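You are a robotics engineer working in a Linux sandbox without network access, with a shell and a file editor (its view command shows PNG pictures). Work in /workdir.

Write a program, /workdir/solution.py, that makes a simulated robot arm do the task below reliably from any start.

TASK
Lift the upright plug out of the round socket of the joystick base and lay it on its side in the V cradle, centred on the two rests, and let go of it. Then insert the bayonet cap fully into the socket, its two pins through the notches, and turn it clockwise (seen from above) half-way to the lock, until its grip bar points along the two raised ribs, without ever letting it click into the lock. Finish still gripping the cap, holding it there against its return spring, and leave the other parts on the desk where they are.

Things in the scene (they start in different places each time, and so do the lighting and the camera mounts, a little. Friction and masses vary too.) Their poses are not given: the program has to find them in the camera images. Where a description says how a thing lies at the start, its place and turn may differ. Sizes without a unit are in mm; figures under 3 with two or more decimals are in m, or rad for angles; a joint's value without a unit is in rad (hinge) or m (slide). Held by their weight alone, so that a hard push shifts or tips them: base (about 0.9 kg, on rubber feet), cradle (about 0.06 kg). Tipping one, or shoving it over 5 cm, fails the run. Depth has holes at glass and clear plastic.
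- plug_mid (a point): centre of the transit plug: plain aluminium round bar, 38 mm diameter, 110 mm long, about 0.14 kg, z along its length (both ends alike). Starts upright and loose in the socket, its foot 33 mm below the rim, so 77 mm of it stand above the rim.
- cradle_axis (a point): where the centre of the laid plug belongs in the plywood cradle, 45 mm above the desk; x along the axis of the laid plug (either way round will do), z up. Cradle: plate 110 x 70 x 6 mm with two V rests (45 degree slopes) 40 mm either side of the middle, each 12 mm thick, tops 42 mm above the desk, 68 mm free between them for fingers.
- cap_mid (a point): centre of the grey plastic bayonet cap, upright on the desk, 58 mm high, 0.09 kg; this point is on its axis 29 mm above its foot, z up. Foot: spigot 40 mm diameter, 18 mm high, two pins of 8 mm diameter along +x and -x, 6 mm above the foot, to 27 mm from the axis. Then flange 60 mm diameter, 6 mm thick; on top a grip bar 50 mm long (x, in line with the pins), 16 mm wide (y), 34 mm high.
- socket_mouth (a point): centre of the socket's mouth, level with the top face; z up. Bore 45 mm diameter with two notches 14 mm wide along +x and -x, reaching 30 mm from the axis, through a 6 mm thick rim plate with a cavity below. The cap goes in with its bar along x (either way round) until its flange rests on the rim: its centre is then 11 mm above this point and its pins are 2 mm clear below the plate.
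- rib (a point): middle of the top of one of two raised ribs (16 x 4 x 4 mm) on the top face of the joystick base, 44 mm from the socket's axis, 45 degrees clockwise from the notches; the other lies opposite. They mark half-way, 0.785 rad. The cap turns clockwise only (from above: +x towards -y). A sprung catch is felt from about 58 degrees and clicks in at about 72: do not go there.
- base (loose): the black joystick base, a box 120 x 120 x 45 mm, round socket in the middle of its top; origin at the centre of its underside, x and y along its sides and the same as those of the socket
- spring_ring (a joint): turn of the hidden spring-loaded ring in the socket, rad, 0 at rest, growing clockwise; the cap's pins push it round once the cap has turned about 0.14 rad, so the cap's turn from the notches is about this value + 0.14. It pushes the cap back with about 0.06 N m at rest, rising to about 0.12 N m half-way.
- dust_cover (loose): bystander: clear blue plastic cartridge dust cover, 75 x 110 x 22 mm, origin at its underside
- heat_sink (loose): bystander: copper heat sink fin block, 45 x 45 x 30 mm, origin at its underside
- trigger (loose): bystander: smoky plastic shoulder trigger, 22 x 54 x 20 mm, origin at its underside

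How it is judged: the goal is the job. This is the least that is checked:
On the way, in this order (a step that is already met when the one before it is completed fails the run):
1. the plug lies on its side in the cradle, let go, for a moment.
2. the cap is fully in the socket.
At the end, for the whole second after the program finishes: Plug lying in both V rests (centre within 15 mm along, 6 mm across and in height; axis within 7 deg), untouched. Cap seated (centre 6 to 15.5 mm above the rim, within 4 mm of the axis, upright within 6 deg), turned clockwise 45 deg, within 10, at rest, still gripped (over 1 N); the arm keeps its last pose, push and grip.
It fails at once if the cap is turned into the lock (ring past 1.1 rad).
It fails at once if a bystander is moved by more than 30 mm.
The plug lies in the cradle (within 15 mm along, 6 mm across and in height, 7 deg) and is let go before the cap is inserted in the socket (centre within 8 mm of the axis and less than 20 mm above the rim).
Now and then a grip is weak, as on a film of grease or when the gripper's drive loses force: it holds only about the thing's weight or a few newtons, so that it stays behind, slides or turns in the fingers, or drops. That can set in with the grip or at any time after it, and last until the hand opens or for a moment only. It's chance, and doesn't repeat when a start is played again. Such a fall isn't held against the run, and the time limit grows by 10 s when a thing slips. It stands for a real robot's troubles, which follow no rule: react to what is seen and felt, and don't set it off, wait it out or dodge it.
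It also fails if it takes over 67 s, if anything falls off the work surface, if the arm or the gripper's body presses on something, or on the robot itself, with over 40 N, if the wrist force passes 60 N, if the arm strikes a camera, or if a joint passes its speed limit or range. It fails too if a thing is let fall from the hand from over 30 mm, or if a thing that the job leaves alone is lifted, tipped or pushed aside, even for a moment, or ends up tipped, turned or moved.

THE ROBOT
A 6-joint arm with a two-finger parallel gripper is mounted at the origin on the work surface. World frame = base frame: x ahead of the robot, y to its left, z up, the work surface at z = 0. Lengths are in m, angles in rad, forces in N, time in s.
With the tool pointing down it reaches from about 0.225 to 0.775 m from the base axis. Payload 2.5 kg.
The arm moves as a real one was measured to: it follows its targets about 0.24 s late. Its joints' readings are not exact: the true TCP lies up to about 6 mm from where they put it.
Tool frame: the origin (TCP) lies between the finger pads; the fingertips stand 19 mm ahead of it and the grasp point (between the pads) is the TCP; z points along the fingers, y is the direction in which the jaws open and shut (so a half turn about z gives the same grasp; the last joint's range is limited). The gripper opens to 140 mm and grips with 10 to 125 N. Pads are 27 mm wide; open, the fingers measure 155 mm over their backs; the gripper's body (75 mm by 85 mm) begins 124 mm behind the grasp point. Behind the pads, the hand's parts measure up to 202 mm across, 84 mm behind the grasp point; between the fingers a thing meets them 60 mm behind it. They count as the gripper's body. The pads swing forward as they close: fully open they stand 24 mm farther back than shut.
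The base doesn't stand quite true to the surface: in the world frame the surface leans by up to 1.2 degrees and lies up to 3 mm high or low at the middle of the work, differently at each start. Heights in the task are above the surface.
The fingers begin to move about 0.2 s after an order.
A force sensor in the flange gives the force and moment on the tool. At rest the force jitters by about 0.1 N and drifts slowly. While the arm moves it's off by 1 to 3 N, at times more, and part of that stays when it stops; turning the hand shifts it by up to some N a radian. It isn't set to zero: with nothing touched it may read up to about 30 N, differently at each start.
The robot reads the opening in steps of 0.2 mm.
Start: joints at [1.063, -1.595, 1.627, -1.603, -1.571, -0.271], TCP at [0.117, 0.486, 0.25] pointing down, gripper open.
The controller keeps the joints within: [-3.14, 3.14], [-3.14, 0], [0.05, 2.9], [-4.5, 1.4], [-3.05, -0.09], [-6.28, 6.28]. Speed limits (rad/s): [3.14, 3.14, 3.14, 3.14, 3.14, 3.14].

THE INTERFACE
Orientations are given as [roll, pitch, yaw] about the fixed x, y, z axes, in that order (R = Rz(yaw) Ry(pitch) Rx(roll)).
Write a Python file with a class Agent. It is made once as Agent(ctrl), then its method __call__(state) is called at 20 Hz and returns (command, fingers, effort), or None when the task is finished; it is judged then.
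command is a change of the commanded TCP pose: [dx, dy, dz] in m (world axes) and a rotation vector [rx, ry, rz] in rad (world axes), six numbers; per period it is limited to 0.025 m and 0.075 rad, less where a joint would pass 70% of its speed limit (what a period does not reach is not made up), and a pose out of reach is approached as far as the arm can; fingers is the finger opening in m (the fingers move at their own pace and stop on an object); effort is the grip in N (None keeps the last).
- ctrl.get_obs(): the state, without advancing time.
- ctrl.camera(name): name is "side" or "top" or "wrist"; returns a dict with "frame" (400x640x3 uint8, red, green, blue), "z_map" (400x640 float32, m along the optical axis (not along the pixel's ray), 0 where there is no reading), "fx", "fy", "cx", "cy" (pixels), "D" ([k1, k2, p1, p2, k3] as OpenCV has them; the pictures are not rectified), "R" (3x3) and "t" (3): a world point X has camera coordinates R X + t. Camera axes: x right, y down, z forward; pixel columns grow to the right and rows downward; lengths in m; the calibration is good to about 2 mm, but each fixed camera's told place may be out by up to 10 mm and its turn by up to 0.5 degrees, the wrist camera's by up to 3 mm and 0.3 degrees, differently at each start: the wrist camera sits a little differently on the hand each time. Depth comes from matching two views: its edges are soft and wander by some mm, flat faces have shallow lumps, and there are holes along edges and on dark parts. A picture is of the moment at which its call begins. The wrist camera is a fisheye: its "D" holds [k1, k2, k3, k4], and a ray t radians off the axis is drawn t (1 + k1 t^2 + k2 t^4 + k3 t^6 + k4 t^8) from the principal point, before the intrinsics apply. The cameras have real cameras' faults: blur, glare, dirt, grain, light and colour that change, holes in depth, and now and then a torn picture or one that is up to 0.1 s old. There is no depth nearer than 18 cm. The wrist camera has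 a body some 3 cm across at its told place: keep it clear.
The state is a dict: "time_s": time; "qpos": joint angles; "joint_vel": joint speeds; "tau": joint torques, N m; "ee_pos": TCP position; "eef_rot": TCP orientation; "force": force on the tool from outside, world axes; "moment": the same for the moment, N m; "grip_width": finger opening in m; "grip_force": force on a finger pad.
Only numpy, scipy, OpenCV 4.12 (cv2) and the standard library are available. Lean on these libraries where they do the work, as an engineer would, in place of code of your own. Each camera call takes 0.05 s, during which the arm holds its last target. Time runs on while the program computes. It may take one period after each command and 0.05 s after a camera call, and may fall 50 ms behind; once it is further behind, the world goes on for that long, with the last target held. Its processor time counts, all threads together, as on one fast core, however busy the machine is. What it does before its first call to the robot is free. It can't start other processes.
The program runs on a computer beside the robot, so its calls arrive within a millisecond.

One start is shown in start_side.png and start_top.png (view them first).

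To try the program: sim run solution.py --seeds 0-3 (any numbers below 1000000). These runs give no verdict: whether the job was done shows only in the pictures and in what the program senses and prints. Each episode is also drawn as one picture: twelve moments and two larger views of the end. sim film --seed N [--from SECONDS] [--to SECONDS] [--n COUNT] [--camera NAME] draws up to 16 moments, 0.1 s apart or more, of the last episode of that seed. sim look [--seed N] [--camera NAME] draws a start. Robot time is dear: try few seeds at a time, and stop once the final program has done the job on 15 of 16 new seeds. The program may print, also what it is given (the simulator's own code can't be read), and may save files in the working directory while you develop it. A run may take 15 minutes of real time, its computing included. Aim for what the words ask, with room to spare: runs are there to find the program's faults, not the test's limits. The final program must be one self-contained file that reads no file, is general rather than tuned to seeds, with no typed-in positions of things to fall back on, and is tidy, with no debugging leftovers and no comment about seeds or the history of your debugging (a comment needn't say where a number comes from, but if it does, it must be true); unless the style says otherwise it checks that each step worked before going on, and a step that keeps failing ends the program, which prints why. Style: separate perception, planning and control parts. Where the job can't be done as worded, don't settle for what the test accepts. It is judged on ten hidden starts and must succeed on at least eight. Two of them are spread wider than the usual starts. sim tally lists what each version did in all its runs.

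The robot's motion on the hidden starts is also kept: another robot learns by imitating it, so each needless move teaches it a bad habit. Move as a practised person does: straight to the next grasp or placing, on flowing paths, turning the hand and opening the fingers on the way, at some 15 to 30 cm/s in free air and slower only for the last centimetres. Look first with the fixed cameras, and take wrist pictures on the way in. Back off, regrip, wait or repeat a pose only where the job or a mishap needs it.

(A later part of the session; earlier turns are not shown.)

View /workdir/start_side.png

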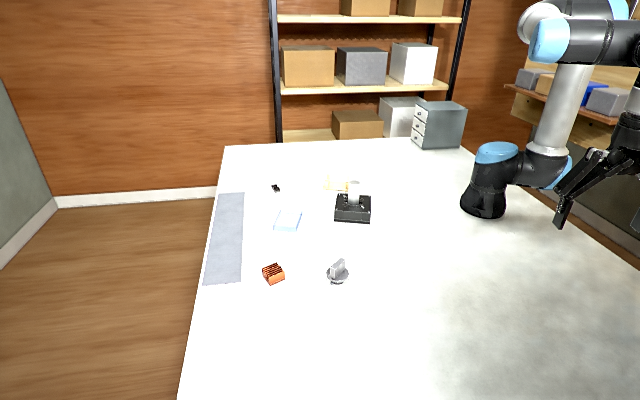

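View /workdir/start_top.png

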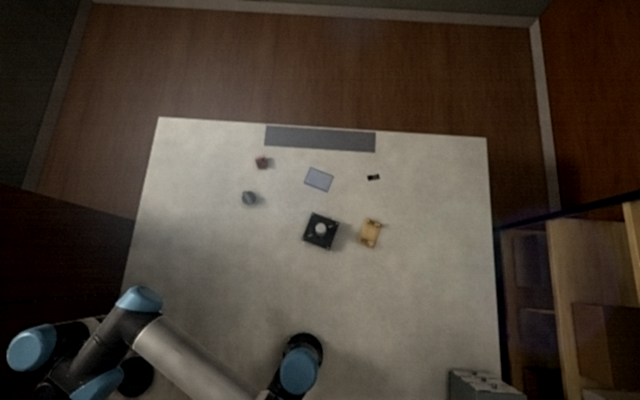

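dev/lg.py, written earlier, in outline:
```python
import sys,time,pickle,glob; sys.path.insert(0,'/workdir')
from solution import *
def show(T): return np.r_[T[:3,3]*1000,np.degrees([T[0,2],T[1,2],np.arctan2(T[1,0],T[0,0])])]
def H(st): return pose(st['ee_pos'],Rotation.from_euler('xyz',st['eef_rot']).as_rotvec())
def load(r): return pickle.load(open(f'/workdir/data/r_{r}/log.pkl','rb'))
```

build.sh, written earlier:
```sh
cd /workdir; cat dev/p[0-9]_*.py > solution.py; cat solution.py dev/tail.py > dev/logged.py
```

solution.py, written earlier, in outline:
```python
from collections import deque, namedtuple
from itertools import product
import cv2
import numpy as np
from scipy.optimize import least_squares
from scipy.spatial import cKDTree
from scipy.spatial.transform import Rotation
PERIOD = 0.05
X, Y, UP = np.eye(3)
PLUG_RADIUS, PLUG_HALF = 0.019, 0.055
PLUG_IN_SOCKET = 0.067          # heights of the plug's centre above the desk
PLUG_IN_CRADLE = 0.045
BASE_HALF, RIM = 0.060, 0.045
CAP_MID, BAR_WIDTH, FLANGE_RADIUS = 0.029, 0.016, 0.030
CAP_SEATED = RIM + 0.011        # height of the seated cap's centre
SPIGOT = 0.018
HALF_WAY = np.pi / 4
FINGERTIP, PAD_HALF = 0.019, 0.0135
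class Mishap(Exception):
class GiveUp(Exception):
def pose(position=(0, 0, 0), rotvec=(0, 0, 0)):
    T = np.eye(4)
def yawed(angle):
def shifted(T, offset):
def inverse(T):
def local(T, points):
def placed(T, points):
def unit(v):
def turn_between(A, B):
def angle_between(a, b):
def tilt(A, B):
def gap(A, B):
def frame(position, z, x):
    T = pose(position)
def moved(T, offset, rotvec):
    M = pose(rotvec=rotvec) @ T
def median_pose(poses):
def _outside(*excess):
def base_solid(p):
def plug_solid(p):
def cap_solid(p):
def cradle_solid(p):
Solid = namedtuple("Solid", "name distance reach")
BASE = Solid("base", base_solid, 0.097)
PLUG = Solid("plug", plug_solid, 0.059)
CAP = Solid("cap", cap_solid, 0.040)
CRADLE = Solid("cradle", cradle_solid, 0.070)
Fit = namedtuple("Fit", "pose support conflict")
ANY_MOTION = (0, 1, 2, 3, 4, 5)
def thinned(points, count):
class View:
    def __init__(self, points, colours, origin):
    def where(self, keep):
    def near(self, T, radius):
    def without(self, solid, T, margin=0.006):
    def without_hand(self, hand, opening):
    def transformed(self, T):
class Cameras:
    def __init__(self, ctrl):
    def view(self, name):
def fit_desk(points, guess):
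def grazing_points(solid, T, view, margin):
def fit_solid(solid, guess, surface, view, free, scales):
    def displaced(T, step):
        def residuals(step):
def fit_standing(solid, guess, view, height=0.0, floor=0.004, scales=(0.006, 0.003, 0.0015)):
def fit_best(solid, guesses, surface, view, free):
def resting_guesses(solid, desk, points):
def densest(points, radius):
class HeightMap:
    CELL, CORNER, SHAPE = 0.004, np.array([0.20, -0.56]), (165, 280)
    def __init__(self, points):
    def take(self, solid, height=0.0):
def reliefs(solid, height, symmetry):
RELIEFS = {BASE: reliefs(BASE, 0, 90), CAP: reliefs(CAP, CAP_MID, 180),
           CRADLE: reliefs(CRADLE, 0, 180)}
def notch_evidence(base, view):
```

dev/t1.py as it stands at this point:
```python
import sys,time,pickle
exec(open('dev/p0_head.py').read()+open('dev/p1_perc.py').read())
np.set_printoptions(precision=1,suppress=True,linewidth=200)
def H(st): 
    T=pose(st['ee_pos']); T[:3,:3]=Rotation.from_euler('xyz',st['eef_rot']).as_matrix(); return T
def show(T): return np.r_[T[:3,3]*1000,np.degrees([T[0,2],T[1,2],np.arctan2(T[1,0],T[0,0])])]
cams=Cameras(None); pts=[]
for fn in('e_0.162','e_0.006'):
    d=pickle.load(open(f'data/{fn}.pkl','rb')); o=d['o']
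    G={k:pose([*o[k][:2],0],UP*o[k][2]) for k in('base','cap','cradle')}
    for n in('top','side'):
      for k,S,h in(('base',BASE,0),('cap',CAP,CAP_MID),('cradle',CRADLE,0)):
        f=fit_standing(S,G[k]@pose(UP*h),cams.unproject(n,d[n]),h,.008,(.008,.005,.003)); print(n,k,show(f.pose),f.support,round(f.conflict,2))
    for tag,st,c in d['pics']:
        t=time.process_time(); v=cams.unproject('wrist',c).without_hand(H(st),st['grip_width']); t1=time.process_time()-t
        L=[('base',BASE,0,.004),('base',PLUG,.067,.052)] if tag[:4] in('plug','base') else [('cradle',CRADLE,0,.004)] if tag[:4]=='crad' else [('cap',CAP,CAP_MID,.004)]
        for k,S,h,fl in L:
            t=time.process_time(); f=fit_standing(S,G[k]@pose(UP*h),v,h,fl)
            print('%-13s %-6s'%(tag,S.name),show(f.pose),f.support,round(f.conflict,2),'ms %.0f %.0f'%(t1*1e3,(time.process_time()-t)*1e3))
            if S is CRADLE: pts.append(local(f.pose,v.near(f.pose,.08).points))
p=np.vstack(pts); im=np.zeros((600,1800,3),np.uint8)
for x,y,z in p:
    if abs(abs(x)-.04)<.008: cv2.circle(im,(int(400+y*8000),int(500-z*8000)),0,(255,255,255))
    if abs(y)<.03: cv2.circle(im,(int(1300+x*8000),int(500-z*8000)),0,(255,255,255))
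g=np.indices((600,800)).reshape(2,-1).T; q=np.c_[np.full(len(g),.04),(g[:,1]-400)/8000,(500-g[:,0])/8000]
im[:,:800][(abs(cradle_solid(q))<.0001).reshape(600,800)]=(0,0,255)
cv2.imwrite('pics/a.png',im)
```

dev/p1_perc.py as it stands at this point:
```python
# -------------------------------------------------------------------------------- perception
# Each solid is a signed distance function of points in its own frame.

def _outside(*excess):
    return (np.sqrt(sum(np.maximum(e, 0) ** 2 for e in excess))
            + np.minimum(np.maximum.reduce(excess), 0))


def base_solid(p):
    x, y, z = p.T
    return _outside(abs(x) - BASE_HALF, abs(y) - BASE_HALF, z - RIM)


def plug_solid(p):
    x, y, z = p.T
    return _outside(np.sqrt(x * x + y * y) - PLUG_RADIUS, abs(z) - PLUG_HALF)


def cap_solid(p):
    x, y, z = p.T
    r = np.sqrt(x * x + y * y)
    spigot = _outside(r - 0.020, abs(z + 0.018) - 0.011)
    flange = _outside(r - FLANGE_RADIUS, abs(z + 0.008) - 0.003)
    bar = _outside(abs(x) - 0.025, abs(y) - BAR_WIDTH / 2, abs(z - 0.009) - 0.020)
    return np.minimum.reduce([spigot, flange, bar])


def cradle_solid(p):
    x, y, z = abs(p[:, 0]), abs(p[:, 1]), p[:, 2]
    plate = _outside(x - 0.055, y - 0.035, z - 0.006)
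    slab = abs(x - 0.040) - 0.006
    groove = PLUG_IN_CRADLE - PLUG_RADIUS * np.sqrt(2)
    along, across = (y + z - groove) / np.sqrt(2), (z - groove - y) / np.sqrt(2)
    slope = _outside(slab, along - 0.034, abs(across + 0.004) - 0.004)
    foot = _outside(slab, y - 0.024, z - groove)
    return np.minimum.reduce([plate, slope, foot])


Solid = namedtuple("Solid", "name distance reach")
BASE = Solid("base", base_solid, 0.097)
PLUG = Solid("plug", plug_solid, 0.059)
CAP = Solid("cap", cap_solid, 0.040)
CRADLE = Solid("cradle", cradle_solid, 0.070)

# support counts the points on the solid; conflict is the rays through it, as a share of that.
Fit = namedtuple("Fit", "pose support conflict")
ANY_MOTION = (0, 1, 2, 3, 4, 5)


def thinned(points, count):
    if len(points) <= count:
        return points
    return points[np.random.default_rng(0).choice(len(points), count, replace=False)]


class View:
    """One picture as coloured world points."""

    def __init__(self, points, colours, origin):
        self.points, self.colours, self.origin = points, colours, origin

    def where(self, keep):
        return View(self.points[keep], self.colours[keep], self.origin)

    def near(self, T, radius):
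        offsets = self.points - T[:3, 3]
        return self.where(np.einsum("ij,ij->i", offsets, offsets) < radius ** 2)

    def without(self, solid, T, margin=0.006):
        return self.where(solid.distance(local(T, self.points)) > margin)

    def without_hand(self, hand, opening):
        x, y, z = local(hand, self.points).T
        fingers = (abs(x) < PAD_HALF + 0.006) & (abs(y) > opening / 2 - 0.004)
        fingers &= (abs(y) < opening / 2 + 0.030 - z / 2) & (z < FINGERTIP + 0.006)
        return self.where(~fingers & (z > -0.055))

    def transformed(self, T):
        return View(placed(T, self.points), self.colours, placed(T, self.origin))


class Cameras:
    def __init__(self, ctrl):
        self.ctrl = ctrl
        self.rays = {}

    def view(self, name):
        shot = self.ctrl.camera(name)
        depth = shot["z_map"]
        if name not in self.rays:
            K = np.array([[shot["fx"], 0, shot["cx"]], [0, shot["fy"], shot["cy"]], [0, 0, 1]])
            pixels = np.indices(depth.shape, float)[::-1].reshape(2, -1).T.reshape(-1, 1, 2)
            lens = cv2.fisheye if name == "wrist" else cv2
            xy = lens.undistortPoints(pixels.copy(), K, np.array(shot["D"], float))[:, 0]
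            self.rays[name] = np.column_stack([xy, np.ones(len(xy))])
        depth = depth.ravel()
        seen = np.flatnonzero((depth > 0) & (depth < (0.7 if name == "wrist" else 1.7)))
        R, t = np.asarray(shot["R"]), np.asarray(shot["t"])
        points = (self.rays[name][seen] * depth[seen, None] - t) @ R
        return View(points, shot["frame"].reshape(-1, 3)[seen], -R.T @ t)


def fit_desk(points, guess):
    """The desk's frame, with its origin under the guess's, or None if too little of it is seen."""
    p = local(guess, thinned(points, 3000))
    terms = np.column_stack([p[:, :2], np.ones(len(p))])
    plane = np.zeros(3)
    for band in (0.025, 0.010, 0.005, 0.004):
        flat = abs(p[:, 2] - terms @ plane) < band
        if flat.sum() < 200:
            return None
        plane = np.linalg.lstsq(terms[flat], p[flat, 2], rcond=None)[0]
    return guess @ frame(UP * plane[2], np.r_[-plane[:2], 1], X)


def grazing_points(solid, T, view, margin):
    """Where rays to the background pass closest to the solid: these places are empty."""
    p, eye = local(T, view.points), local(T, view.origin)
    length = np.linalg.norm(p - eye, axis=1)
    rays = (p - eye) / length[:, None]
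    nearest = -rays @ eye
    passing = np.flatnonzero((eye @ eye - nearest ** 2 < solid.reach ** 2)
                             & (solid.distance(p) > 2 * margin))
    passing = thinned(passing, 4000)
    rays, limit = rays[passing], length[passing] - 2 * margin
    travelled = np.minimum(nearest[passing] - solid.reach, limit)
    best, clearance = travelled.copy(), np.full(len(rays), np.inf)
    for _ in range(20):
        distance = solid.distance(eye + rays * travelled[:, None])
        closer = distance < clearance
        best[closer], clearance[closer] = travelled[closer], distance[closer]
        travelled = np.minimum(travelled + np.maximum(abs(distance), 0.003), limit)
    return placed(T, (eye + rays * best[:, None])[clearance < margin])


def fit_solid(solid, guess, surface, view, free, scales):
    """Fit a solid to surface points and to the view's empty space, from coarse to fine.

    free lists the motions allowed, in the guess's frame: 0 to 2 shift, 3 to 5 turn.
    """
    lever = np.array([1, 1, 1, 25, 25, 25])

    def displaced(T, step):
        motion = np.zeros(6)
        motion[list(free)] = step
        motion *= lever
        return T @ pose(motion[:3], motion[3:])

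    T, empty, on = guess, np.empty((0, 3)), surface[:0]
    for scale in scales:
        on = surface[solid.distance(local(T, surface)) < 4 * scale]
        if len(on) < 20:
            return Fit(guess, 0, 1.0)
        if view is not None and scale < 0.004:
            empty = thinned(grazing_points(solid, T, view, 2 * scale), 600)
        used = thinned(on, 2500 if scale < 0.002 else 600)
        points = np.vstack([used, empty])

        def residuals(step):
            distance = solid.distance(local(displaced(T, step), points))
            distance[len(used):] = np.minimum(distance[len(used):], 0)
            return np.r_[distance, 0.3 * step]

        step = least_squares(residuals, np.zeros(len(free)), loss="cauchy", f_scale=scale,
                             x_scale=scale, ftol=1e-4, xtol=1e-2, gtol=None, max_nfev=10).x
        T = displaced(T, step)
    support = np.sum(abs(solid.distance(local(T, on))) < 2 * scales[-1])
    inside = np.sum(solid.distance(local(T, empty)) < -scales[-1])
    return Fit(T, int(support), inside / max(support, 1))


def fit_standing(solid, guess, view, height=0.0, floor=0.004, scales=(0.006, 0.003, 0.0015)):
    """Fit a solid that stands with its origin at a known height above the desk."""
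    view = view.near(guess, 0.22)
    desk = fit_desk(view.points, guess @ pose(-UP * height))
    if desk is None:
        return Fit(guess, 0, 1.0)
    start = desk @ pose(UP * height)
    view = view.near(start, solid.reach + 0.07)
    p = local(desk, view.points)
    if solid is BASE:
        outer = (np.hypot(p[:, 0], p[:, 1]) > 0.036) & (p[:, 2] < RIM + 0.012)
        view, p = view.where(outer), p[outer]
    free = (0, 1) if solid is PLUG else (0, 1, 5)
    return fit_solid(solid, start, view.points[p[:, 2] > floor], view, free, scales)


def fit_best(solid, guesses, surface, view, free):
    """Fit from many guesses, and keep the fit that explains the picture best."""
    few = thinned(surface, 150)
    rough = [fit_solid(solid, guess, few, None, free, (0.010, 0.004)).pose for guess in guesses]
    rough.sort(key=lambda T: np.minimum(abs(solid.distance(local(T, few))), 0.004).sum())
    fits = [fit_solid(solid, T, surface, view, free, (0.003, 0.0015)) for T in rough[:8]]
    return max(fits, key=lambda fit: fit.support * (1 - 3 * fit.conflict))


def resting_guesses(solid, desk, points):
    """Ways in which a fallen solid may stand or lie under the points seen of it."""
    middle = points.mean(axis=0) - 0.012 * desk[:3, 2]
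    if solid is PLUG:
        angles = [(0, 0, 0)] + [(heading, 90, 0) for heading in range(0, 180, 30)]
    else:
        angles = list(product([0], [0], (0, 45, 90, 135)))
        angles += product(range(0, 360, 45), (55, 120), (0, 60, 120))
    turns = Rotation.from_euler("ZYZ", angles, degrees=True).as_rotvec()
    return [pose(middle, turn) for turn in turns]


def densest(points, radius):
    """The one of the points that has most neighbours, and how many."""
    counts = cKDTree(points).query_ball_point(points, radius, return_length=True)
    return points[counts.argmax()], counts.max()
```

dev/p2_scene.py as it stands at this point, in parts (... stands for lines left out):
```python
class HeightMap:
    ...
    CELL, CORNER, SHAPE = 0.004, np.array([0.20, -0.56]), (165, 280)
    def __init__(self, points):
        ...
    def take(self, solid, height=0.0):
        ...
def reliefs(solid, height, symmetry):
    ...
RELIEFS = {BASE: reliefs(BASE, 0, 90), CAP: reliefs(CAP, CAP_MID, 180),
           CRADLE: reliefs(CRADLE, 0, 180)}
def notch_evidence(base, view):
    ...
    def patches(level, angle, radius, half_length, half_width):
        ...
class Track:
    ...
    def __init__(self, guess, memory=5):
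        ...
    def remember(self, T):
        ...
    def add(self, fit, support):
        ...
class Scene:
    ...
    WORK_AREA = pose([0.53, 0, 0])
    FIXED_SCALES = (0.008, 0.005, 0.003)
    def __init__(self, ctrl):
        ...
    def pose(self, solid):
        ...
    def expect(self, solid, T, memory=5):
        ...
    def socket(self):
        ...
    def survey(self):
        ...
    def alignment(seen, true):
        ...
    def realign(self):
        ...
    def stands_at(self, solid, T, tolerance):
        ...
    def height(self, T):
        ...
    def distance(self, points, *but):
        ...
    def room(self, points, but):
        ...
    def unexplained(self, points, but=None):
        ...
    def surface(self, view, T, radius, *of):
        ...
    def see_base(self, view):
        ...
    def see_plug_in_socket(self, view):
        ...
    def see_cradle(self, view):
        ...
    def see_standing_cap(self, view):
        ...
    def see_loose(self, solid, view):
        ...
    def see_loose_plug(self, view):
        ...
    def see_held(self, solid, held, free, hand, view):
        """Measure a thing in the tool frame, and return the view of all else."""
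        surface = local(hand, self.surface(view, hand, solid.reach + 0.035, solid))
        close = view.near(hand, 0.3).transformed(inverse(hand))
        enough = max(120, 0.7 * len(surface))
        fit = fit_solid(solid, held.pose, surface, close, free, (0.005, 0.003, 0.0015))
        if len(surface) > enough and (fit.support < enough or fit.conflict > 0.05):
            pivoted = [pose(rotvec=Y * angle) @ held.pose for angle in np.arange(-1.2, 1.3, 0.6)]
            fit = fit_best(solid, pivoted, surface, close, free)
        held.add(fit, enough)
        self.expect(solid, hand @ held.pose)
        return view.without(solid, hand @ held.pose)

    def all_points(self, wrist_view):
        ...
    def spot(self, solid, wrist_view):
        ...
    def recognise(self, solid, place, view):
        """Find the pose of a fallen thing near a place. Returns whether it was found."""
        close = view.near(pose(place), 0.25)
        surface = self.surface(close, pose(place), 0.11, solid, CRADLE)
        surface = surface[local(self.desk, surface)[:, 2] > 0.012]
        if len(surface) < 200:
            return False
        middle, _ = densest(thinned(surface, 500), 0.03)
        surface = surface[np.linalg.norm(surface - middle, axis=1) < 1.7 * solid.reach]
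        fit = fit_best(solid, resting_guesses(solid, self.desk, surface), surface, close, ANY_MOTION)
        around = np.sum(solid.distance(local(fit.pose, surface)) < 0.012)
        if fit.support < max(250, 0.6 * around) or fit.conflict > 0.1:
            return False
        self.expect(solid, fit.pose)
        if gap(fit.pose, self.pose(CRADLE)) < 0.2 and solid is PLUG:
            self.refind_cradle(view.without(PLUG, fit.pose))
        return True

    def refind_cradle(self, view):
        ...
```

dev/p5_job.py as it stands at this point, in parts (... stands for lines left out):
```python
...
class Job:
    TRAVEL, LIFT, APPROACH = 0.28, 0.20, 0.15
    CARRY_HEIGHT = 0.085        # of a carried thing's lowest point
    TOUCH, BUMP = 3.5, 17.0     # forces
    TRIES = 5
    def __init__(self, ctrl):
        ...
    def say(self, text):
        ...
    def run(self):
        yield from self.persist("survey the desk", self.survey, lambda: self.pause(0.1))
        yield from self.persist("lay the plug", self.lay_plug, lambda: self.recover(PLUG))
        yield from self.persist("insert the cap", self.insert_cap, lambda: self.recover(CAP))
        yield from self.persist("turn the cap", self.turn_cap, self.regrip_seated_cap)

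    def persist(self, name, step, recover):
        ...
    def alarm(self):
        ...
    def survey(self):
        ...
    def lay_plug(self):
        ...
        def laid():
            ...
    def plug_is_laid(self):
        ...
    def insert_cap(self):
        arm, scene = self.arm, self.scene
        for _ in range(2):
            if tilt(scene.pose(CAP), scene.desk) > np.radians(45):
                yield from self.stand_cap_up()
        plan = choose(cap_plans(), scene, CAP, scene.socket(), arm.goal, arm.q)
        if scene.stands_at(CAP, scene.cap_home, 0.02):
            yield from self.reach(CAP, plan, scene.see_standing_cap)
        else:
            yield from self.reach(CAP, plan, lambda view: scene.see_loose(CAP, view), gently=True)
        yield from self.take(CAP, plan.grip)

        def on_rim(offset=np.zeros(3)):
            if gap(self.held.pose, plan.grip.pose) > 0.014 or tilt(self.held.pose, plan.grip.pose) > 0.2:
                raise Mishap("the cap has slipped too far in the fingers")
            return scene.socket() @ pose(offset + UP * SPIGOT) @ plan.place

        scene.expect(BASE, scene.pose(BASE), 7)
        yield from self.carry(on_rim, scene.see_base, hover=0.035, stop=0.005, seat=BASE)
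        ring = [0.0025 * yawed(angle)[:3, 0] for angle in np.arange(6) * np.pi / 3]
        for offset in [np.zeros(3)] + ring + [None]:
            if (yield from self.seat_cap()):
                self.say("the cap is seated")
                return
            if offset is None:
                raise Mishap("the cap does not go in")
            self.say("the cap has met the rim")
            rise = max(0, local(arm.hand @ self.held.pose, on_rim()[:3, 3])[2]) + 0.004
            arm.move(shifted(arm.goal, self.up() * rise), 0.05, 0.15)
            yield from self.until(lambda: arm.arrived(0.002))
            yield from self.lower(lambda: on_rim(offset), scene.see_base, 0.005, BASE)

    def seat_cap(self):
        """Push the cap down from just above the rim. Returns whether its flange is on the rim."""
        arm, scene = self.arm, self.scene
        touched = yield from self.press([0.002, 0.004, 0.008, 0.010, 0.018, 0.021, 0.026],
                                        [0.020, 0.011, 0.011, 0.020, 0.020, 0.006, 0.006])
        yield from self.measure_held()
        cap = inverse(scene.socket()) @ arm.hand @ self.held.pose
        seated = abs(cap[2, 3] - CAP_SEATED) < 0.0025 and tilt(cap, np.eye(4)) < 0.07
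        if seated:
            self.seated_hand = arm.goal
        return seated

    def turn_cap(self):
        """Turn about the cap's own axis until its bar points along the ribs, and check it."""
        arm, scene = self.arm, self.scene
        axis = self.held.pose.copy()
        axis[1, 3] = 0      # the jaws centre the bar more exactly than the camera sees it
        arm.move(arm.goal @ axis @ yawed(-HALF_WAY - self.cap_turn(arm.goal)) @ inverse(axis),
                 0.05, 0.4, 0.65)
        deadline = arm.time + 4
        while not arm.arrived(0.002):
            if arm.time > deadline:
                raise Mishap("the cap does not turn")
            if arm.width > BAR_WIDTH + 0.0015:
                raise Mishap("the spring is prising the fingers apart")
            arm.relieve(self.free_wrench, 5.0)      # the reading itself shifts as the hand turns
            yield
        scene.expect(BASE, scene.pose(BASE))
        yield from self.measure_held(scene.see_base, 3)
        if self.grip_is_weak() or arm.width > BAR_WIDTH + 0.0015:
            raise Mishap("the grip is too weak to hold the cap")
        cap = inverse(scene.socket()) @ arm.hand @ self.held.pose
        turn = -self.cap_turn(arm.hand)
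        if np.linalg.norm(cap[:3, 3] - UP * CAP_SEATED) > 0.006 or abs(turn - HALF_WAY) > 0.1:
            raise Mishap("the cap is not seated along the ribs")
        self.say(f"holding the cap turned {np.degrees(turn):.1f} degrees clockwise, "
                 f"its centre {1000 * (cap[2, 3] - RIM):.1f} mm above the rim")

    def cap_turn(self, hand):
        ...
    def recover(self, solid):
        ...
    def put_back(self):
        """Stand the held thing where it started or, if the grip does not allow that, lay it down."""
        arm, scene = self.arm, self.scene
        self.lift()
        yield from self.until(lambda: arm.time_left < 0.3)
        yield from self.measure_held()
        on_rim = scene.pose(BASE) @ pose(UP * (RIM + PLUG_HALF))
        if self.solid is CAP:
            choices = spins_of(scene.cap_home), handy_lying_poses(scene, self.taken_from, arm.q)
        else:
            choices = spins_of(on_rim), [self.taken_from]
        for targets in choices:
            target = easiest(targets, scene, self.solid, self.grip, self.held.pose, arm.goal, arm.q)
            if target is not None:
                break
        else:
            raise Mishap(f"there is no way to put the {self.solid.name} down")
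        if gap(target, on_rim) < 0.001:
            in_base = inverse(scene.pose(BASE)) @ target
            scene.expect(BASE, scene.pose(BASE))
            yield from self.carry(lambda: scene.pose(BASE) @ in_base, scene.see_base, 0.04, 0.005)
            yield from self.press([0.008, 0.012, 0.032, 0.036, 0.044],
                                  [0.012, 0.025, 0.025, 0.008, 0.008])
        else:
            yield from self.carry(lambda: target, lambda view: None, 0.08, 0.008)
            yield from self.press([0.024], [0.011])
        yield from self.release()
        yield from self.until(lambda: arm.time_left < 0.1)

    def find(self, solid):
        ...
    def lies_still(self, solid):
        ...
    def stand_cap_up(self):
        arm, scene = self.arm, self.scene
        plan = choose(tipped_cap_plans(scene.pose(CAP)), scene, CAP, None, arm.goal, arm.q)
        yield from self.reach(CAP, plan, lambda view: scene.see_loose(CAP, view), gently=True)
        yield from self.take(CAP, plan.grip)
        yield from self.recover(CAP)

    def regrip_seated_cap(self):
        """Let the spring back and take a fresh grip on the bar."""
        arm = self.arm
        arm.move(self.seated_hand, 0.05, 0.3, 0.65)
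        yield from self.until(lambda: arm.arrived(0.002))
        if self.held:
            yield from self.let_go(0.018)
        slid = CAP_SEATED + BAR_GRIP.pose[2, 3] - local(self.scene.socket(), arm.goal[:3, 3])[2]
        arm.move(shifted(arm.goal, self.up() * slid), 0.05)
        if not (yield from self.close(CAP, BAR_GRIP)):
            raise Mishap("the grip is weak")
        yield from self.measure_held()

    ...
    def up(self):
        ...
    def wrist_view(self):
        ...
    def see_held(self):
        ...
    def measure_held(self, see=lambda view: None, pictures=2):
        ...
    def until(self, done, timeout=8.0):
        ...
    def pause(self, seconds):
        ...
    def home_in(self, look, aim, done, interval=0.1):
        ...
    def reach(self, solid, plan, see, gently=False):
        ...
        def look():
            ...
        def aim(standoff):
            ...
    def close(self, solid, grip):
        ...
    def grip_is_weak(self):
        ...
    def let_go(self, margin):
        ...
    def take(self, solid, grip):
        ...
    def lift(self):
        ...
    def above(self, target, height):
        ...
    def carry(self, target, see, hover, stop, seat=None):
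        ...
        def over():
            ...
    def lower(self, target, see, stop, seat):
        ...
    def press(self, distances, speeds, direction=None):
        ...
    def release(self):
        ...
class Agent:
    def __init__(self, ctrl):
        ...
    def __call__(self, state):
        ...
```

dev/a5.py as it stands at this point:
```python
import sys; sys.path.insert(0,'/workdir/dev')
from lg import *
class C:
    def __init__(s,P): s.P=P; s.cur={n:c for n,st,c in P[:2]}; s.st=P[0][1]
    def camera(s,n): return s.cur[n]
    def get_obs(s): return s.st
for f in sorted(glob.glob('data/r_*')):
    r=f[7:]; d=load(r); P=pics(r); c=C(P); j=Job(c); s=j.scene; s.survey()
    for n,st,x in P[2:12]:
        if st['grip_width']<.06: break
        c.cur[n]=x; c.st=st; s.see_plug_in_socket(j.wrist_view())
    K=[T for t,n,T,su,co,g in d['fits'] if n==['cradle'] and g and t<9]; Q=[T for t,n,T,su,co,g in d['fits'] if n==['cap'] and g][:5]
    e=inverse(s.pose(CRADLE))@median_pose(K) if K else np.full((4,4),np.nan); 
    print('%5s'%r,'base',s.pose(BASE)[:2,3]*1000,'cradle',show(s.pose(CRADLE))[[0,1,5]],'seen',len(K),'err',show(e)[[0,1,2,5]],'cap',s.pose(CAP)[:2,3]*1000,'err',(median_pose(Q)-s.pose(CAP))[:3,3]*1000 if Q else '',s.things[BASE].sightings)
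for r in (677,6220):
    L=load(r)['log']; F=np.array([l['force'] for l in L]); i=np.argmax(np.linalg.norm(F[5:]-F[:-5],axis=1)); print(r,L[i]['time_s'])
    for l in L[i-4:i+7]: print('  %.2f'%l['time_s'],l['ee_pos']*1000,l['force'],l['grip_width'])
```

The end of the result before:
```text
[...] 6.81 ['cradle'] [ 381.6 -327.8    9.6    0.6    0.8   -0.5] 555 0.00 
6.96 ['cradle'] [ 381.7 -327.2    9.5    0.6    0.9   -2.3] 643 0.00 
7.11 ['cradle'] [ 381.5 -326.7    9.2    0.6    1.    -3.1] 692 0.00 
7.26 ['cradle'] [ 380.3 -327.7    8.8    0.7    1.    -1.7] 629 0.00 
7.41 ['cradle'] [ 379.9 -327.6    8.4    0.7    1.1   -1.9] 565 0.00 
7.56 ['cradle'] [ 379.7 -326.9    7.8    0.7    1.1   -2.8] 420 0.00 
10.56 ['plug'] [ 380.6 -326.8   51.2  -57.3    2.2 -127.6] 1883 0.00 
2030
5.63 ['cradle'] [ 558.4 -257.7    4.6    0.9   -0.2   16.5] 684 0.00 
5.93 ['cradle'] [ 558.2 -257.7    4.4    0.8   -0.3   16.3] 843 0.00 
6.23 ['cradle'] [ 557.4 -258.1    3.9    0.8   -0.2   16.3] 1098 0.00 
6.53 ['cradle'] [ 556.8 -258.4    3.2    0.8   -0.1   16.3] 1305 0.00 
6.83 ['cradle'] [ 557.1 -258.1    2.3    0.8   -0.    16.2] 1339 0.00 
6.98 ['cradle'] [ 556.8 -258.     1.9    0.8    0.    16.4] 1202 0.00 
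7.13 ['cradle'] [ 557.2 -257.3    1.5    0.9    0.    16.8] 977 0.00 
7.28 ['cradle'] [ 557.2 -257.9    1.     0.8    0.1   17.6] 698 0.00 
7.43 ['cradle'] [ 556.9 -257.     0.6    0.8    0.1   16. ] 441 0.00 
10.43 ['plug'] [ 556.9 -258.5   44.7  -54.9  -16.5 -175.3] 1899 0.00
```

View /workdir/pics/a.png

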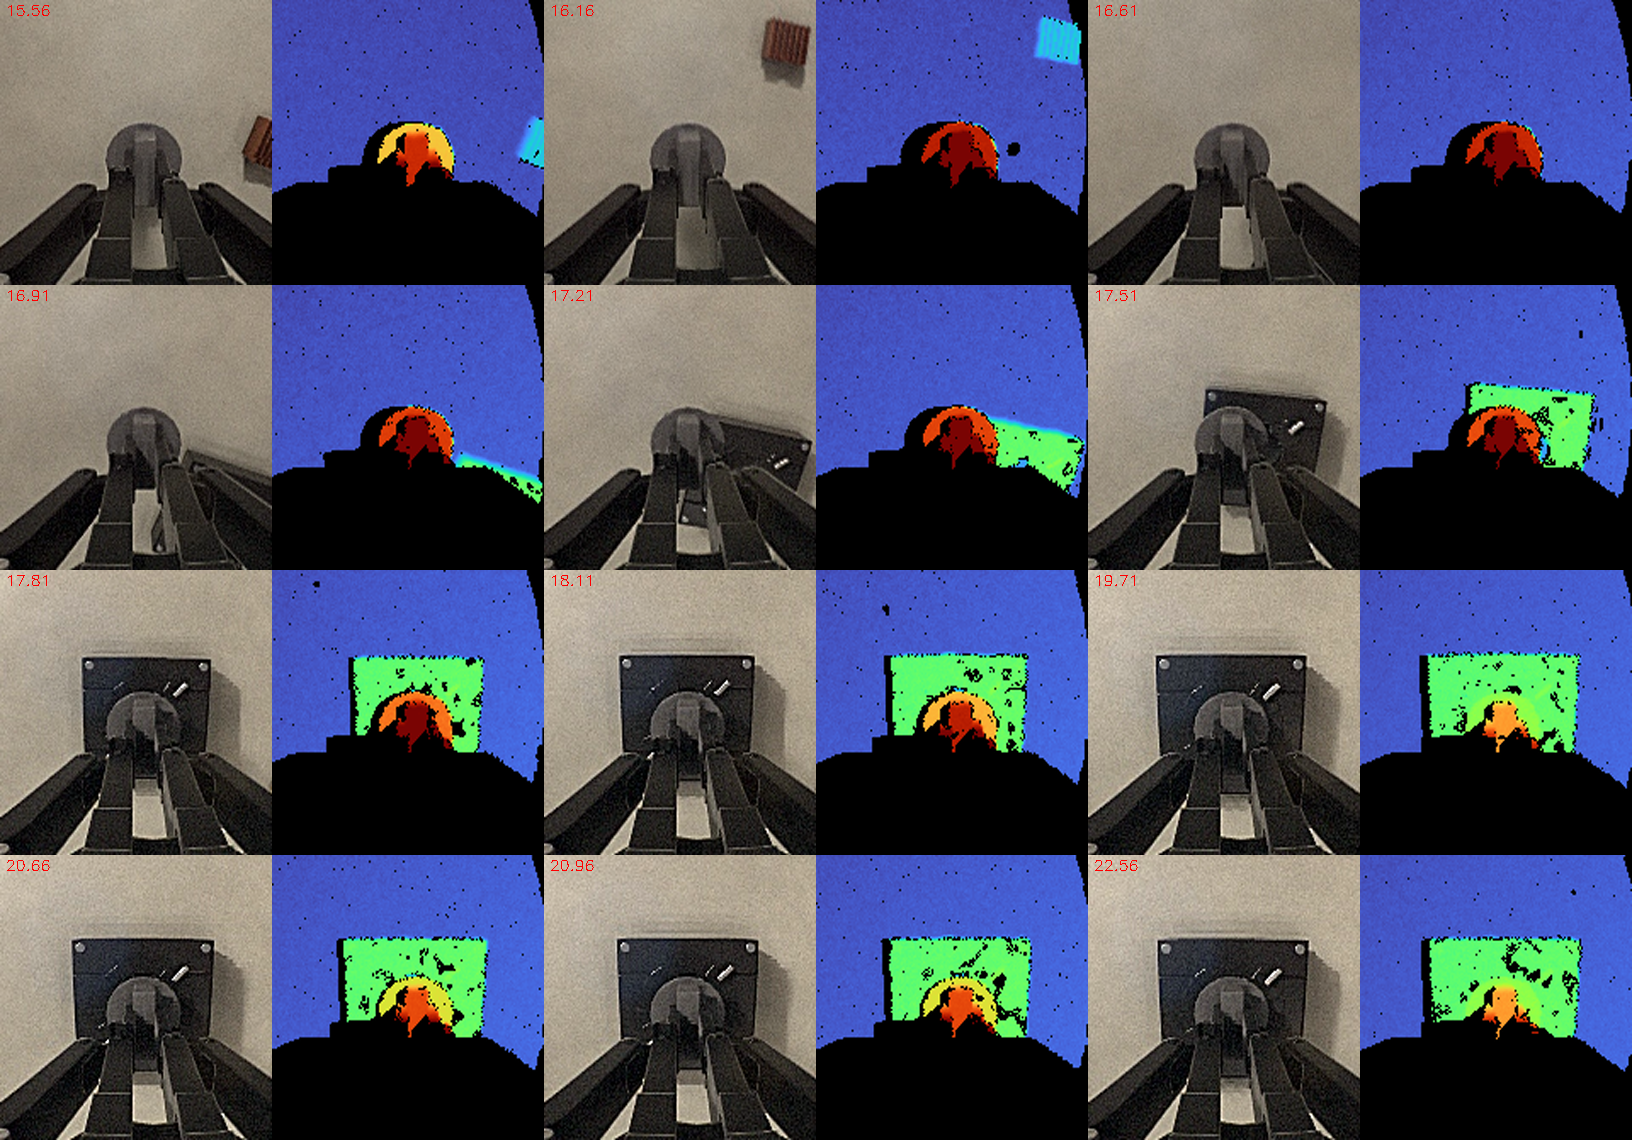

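```bash
cd /workdir; python3 - <<'E'
s=open('dev/p1_perc.py').read()
s=s.replace('''    support = np.sum(abs(solid.distance(local(T, on))) < 2 * scales[-1])
    inside = np.sum(solid.distance(local(T, empty)) < -scales[-1])
    return Fit(T, int(support), inside / max(support, 1))
''','''    on = on[abs(solid.distance(local(T, on))) < 2 * scales[-1]]
    if view is not None:
        # A point that matches a face turned away from the camera is no support.
        rays = (on - view.origin) / np.linalg.norm(on - view.origin, axis=1, keepdims=True)
        on = on[solid.distance(local(T, on - 0.0035 * rays)) > -0.001]
    inside = np.sum(solid.distance(local(T, empty)) < -scales[-1])
    return Fit(T, len(on), inside / max(len(on), 1))
''')
s=s.replace("def fit_best(solid, guesses, surface, view, free):","def fit_best(solid, guesses, surface, view, free, shortlist):").replace("rough[:8]","rough[:shortlist]")
s=s.replace("(0.010, 0.004)).pose","(0.008, 0.003)).pose")
open('dev/p1_perc.py','w').write(s)
s=open('dev/p2_scene.py').read()
s=s.replace("surface, close, ANY_MOTION)","surface, close, ANY_MOTION, 8)")
s=s.replace('''        fit = fit_solid(solid, held.pose, surface, close, free, (0.005, 0.003, 0.0015))
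        if len(surface) > enough and (fit.support < enough or fit.conflict > 0.05):
            pivoted = [pose(rotvec=Y * angle) @ held.pose for angle in np.arange(-1.2, 1.3, 0.6)]
            fit = fit_best(solid, pivoted, surface, close, free)
''','''        last = held.history[-1] if held.history else held.pose
        fit = fit_solid(solid, last, surface, close, free, (0.005, 0.003, 0.0015))
        if len(surface) > enough and (fit.support < enough or fit.conflict > 0.05):
            slipped = [pose(UP * slide, Y * pivot) @ last
                       for slide, pivot in product((-0.003, 0.008, 0.018), (-0.9, -0.4, 0, 0.4, 0.9))]
            fit = fit_best(solid, slipped, surface, close, free, 3)
''')
open('dev/p2_scene.py','w').write(s)
s=open('dev/p5_job.py').read()
s=s.replace('''self.press([0.002, 0.004, 0.008, 0.010, 0.018, 0.021, 0.026],
                                        [0.020, 0.011, 0.011, 0.020, 0.020, 0.006, 0.006])''','''self.press([0.008, 0.010, 0.019, 0.021, 0.026], [0.012, 0.015, 0.015, 0.007, 0.007])''').replace("touched = yield from","yield from")
s=s.replace("[0.012, 0.025, 0.025, 0.008, 0.008]","[0.012, 0.018, 0.018, 0.008, 0.008]")
open('dev/p5_job.py','w').write(s)
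E
sh dev/build.sh; cat > dev/t4.py <<'E'
import sys; sys.path.insert(0,'/workdir/dev')
from lg import *
exec(open('dev/a5.py').read().split('for f in')[0])
def setup(r):
    P=pics(r); c=C(P); j=Job(c); s=j.scene; s.survey()
    for n,st,x in P[2:12]:
        if st['grip_width']<.06: break
        c.cur[n]=x; c.st=st; s.see_plug_in_socket(j.wrist_view())
    s.expect(PLUG,s.pose(CRADLE)@frame(UP*.045,X,-UP)); j.solid=CAP; j.grip=BAR_GRIP; j.held=Track(BAR_GRIP.pose)
    return P,c,j,s
P,c,j,s=setup(2447)
for n,st,x in P:
    if 16.4<st['time_s']<23:
        c.cur[n]=x; c.st=st; t=time.process_time(); s.see_base(j.see_held()); print('%.2f'%st['time_s'],show(j.held.history[-1]),j.held.misses,'%.0f ms'%((time.process_time()-t)*1e3))
# basin test: perturbed starts on real held pictures
for r in (302,2030,6220):
  P,c,j,s=setup(r); Q=[p for p in P if p[0]=='wrist' and p[1]['grip_width']<.02][4:9:4]; out=[]
  for n,st,x in Q:
    c.cur[n]=x; c.st=st
    for dz,dx,a in product((0,.003,.005,.008,.012,.02,-.005),(0,.006),(0,.15,-.3)):
        j.held=Track(inverse(pose([dx,0,dz],Y*a))@BAR_GRIP.pose); j.see_held(); e=show(j.held.pose)
        out.append((dz,dx,a,j.held.sightings,abs(e[2]-20.5)<1 and abs(e[0]-.4)<1.5 and abs(e[3])<2.5,e))
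  print(r,len(out),'ok',sum(o[4] for o in out),'wrong',[o for o in out if o[3] and not o[4]],'miss',sum(not o[3] for o in out))
E
OPENBLAS_NUM_THREADS=1 python3 dev/t4.py
```

```text
16.46 [ 0.6  0.4 20.4  0.   0.   0. ] 0 31 ms
16.61 [ 0.6  0.7 20.4  0.1  0.   0. ] 0 29 ms
16.76 [ 0.6  0.8 20.5 -0.1  0.   0. ] 0 31 ms
16.91 [ 0.6  1.  24.   1.2  0.   0. ] 0 212 ms
17.06 [ 0.3  1.1 24.1  0.7  0.   0. ] 0 46 ms
17.21 [ 0.6  1.5 24.2  0.8  0.   0. ] 0 47 ms
17.36 [ 0.4  0.4 24.2  0.7  0.   0. ] 0 47 ms
17.51 [ 0.9  0.8 24.3  0.2  0.   0. ] 0 43 ms
17.66 [ 0.5  0.9 24.2  0.8  0.   0. ] 0 41 ms
17.81 [ 0.6  0.8 24.1  0.9  0.   0. ] 0 48 ms
17.96 [ 0.6  0.8 24.1  0.8  0.   0. ] 0 50 ms
18.11 [ 0.4  0.9 24.1  1.   0.   0. ] 0 48 ms
19.61 [ 0.6  1.5 24.   0.9  0.   0. ] 0 45 ms
19.71 [ 0.7  2.  24.2 -0.1  0.   0. ] 0 64 ms
20.51 [ 0.9  1.3 24.2  0.4  0.   0. ] 0 82 ms
20.66 [ 0.6  1.7 24.2  0.3  0.   0. ] 0 51 ms
20.81 [ 0.5  1.2 24.2  0.7  0.   0. ] 0 47 ms
20.96 [ 0.6  1.2 24.1  0.7  0.   0. ] 0 55 ms
22.46 [ 0.8  1.9 24.2  0.2  0.   0. ] 0 54 ms
22.56 [ 1.1  1.9 24.2 -0.4  0.   0. ] 0 48 ms
302 84 ok 81 wrong [(0, 0, -0.3, np.int64(1), np.False_, array([  2.8,  -2.3,  20.4, -12.3,   0. ,   0. ])), (0.003, 0, -0.3, np.int64(1), np.False_, array([  2.8,  -2.3,  20.4, -12.3,   0. ,   0. ])), (0.02, 0, 0.15, np.int64(1), np.False_, array([  2.8,  -2.3,  20.4, -12.3,   0. ,   0. ]))] miss 0
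2030 84 ok 84 wrong [] miss 0
6220 84 ok 82 wrong [(0.005, 0, -0.3, np.int64(1), np.False_, array([ 1.7, -1.3, 21.7, -4.7,  0. ,  0. ])), (0.012, 0, -0.3, np.int64(1), np.False_, array([ 1.8, -1.2, 21.7, -4.7,  0. ,  0. ]))] miss 0
```

```bash
cd /workdir; cat > dev/t5.py <<'E'
exec(open('dev/t4.py').read().split('P,c,j,s=setup(2447)')[0])
import solution
rec=[]; _f=solution.fit_solid
def f(solid,g,surface,view,free,scales):
    r=_f(solid,g,surface,view,free,scales)
    if free==SLIDE_AND_PIVOT and len(scales)==3: rec.append((r.support/max(1,len(surface)),r.conflict,*show(r.pose)[:4]))
    return r
solution.fit_solid=f
np.set_printoptions(precision=2)
for r in [x[7:] for x in sorted(glob.glob('data/r_*'))]:
    P,c,j,s=setup(r); rec.clear(); d=load(r); tt={round(t,2) for t,n,*_ in d['fits'] if n==['held']}
    for n,st,x in P:
        if n=='wrist' and .012<st['grip_width']<.015 and round(st['time_s'],2) in tt and st['time_s']<24:
            c.cur[n]=x; c.st=st
            try: s.see_base(j.see_held())
            except Mishap: pass
    R=np.array(rec)
    if len(R): print(r,len(R),'ratio',np.percentile(R[:,0],[0,10,50]),'conf',R[:,1].max().round(2),'pitch',R[:,5].min().round(1),R[:,5].max().round(1),'y',np.percentile(R[:,3],[0,50,100]))
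P,c,j,s=setup(302); n,st,x=[p for p in P if p[0]=='wrist' and p[1]['grip_width']<.02][4:9:4][0]
for n,st,x in [p for p in P if p[0]=='wrist' and p[1]['grip_width']<.02][4:9:4]:
    c.cur[n]=x; c.st=st; rec.clear(); j.held=Track(inverse(pose([0,0,0],Y*-.3))@BAR_GRIP.pose); j.see_held(); print(np.array(rec))
E
OPENBLAS_NUM_THREADS=1 python3 dev/t5.py
```

```text
1455 11 ratio [0.93 0.95 0.96] conf 0.0 pitch -0.9 0.4 y [-1.15 -0.18  0.71]
1941 2 ratio [0.95 0.96 0.96] conf 0.0 pitch -0.2 0.1 y [1.44 1.63 1.82]
2030 20 ratio [0.94 0.95 0.97] conf 0.0 pitch -0.6 0.5 y [-2.96 -2.22 -0.8 ]
2160 7 ratio [0.92 0.94 0.97] conf 0.0 pitch -0.5 0.1 y [0.82 1.22 1.35]
227 9 ratio [0.94 0.95 0.98] conf 0.0 pitch -0.3 0.3 y [-0.25  0.29  0.89]
2447 26 ratio [0.27 0.94 0.96] conf 0.04 pitch -0.4 1.0 y [0.37 1.2  2.02]
2455 9 ratio [0.95 0.96 0.97] conf 0.0 pitch -0.8 -0.1 y [-0.46 -0.12  0.29]
2781 35 ratio [0.92 0.93 0.94] conf 0.0 pitch -0.8 0.1 y [-0.73 -0.09  0.5 ]
302 17 ratio [0.94 0.95 0.97] conf 0.0 pitch -0.5 0.5 y [-1.29 -0.86  0.51]
3311 1 ratio [0.94 0.94 0.94] conf 0.0 pitch 0.4 0.4 y [0.22 0.22 0.22]
6220 34 ratio [0.92 0.93 0.95] conf 0.0 pitch -0.4 0.7 y [-0.6  -0.04  0.52]
6569 11 ratio [0.93 0.95 0.98] conf 0.0 pitch -0.4 0.2 y [-0.09  0.27  0.43]
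747 11 ratio [0.92 0.93 0.96] conf 0.0 pitch -0.0 0.8 y [0.01 0.57 1.54]
[[  0.76   0.01   2.81  -2.32  20.39 -12.29]]
[[ 0.98  0.    0.16  0.12 20.59 -0.34]]
```

```bash
cd /workdir; python3 - <<'E'
s=open('dev/p2_scene.py').read()
s=s.replace("        enough = max(120, 0.7 * len(surface))\n","")
s=s.replace("if len(surface) > enough and (fit.support < enough or fit.conflict > 0.05):","if len(surface) > 150 and (fit.support < 0.85 * len(surface) or fit.conflict > 0.05):")
s=s.replace("held.add(fit, enough)","held.add(fit, max(120, 0.7 * len(surface)))")
open('dev/p2_scene.py','w').write(s)
s=open('dev/p5_job.py').read()
s=s.replace('''        yield from self.take(CAP, plan.grip)

        def on_rim''','''        if scene.stands_at(CAP, scene.socket() @ plan.place, 0.004):       # it has fallen in
            self.seated_hand, self.free_wrench = arm.goal, arm.steady_wrench()
            yield from self.close(CAP, plan.grip)
            yield from self.measure_held()
            return
        yield from self.take(CAP, plan.grip)

        def on_rim''')
s=s.replace('''        axis = self.held.pose.copy()
''','''        if self.grip_is_weak():
            raise Mishap("the grip is too weak for the spring")
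        axis = self.held.pose.copy()
''').replace("the grip is too weak to hold the cap","the grip is too weak for the spring")
s=s.replace('''        if not (yield from self.close(CAP, BAR_GRIP)):
            raise Mishap("the grip is weak")
''','''        yield from self.close(CAP, BAR_GRIP)
''')
open('dev/p5_job.py','w').write(s)
E
sh dev/build.sh; cat > dev/t6.py <<'E'
exec(open('dev/t4.py').read().split('P,c,j,s=setup(2447)')[0])
import solution
rec=[]; _f=solution.fit_solid
def f(solid,g,surface,view,free,scales):
    r=_f(solid,g,surface,view,free,scales)
    if free==SLIDE_AND_PIVOT and len(scales)==3: rec.append(r.support/max(1,len(surface)))
    return r
solution.fit_solid=f
for r in (302,2030,6220,2781,2447,747,6569):
    P,c,j,s=setup(r); rec.clear(); j.solid=PLUG; j.grip=Grip(slanted(np.radians(55),.011,.004),.038,40,SLIDE_AND_PIVOT); j.held=Track(j.grip.pose,3)
    for n,st,x in P:
        if n=='wrist' and .03<st['grip_width']<.04: c.cur[n]=x; c.st=st; s.see_cradle(j.see_held())
    print(r,np.round(np.array(rec)*100))
c.cur['wrist']=dict(x,z_map=x['z_map']*0); v=j.see_held(); s.see_base(v); s.see_cradle(v); s.see_standing_cap(v); s.see_loose_plug(v); s.see_plug_in_socket(v); print('blank',s.recognise(CAP,np.array([.5,0,0]),v),s.unexplained(v.points).shape)
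rng=np.random.default_rng(0); j=Job(C(P)); s=j.scene; s.desk=np.eye(4); bad=0; N=0; worst=[]
while N<400:
    b=np.r_[rng.uniform(.36,.74),rng.uniform(-.25,.25),0]; k=np.r_[rng.uniform(.3,.72),rng.uniform(-.45,.45),0]; p=np.r_[rng.uniform(.3,.72),rng.uniform(-.45,.45),.029]
    if min(np.linalg.norm(b-k),np.linalg.norm(b-p),np.linalg.norm(k-p))<.15 or max(map(np.linalg.norm,(b,k,p)))>.76: continue
    N+=1; ky=rng.uniform(-1.57,1.57)
    s.expect(BASE,pose(b,UP*rng.uniform(0,6))); s.expect(PLUG,pose(b+UP*.067)); s.expect(CRADLE,pose(k,UP*ky)); s.expect(CAP,pose(p,UP*rng.uniform(0,6)))
    try:
        plan=choose(plug_plans(s.pose(PLUG)),s,PLUG,s.pose(CRADLE),j.arm.hand,j.arm.q); th=inverse(plan.grip.pose)
        pre=backed_off(s.pose(PLUG)@plan.turn@th,STANDOFF); O=hand_outline(plan.grip,.08); A=j.arm.hand
        room=min(s.distance(placed(moved(A,u*(pre-A)[:3,3],u*turn_between(A,pre)),O)).min() for u in np.linspace(.4,1,25))
        if room<.02: worst.append((round(room,3),b[:2].round(2),k[:2].round(2)))
        if plug_shift(s,plan,plan.grip.pose)!=0: print('shift',b,k,plug_shift(s,plan,plan.grip.pose))
        h=shifted(s.pose(CRADLE)@plan.place@th,UP*.075); q=joints_for(h,j.arm.q)
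        choose(cap_plans(),s,CAP,s.socket(),h,q if q is not None else j.arm.q)
    except Mishap as e: bad+=1; print(e,b*100,k*100,round(np.degrees(ky)),p*100)
print(bad,N,worst)
E
OPENBLAS_NUM_THREADS=1 python3 dev/t6.py
```

```text
302 [ 98.  99.  98.  99.  99.  99.  99.  99.  99. 100.  99.  99.  99.  98.  99.  99.  99.  98.]
2030 [98. 99. 99. 99. 99. 99. 99. 99. 99. 99. 99. 99. 99. 99. 99. 98.]
6220 [ 99.  99.  99.  98.  99.  99.  99.  99. 100.  99.  99.  99.  99.  99.  99.  98.  97.]
2781 [ 99.  99.  99. 100.  99.  99.  99.  99.  99.  99. 100.  99.  99.  99.  99.  99.  98.  99.]
2447 [ 98.  99.  99.  99.  99.  99. 100. 100.  99.  99.  99.  99. 100.  99. 100.  99.  98.   0.   0.]
747 [ 99.  99.  99. 100.  99.  99.  99.  99. 100.  98.  99.]
6569 [98. 98. 99. 98. 98. 98. 99. 98. 98. 99. 98.]
blank False (0, 3)
0 400 [(np.float64(0.002), array([0.6, 0.2]), array([ 0.6, -0.2])), (np.float64(0.013), array([0.7, 0. ]), array([ 0.4, -0.3])), (np.float64(0.0), array([0.4, 0.1]), array([ 0.4, -0.3])), (np.float64(0.003), array([0.4, 0. ]), array([ 0.4, -0.4])), (np.float64(0.009), array([0.7, 0.2]), array([ 0.4, -0.4])), (np.float64(0.006), array([0.7, 0.2]), array([ 0.4, -0.3])), (np.float64(0.004), array([0.6, 0.1]), array([ 0.4, -0.2])), (np.float64(0.019), array([0.7, 0.2]), array([ 0.3, -0.4])), (np.float64(0.008), array([0.7, 0.2]), array([ 0.5, -0.3])), (np.float64(0.018), array([0.7, 0.1]), array([ 0.3, -0.3])), (np.float64(0.002), array([0.6, 0.1]), array([ 0.5, -0.4])), (np.float64(0.001), array([0.4, 0.1]), array([ 0.4, -0.1])), (np.float64(0.003), array([0.6, 0.1]), array([ 0.5, -0.3])), (np.float64(0.008), array([0.7, 0.2]), array([ 0.7, -0.2])), (np.float64(0.007), array([0.5, 0.2]), array([ 0.5, -0.1])), (np.float64(0.002), array([0.5, 0.2]), array([ 0.4, -0.3])), (np.float64(0.006), array([ 0.5, -0. ]), array([ 0.3, -0.4])), (np.float64(0.004), array([0.6, 0.1]), array([ 0.5, -0.4])), (np.float64(0.005), array([0.4, 0.2]), array([ 0.4, -0.4])), (np.float64(0.008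), array([0.7, 0.2]), array([ 0.5, -0.1])), (np.float64(0.002), array([0.5, 0.1]), array([ 0.3, -0.4])), (np.float64(0.002), array([0.5, 0.2]), array([ 0.4, -0.4])), (np.float64(0.004), array([0.7, 0.1]), array([ 0.6, -0.4])), (np.float64(0.003), array([0.4, 0.2]), array([0.4, 0. ])), (np.float64(0.006), array([0.7, 0.1]), array([ 0.7, -0.2])), (np.float64(0.014), array([0.7, 0.1]), array([ 0.6, -0.2])), (np.float64(0.002), array([0.4, 0.2]), array([ 0.4, -0.2])), (np.float64(0.009), array([0.7, 0.2]), array([ 0.7, -0.3])), (np.float64(0.003), array([0.4, 0.2]), array([ 0.4, -0.4])), (np.float64(0.002), array([0.5, 0.2]), array([ 0.5, -0.2])), (np.float64(0.01), array([0.6, 0. ]), array([ 0.4, -0.3])), (np.float64(0.009), array([0.7, 0.2]), array([ 0.3, -0.3])), (np.float64(0.002), array([0.5, 0.2]), array([ 0.4, -0.2])), (np.float64(0.007), array([0.7, 0.2]), array([ 0.3, -0.4])), (np.float64(0.002), array([0.5, 0.2]), array([0.4, 0. ])), (np.float64(0.013), array([0.7, 0.1]), array([ 0.4, -0.3])), (np.float64(0.002), array([0.6, 0.1]), array([ 0.3, -0.2])), (np.float64(0.011), array([ 0.7, -0. ]), array([ 0.3, -0.4])), (np.float64(0.004), array([0.6, 0.1]), array([ 0.4, -0.2])), (np.float64(0.009), array([0.7, 0.2]), array([ 0.5, -0.2])), (np.float64(0.005), array([0.6, 0.2]), array([ 0.4, -0.1])), (np.float64(0.009), array([0.7, 0.2]), array([ 0.3, -0.4])), (np.float64(0.013), array([0.7, 0.1]), array([ 0.7, -0.4])), (np.float64(0.004), array([0.6, 0.2]), array([ 0.3, -0.3])), (np.float64(0.008), array([0.6, 0.2]), array([ 0.5, -0.1])), (np.float64(0.009), array([0.6, 0.2]), array([0.3, 0. ]))]
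```

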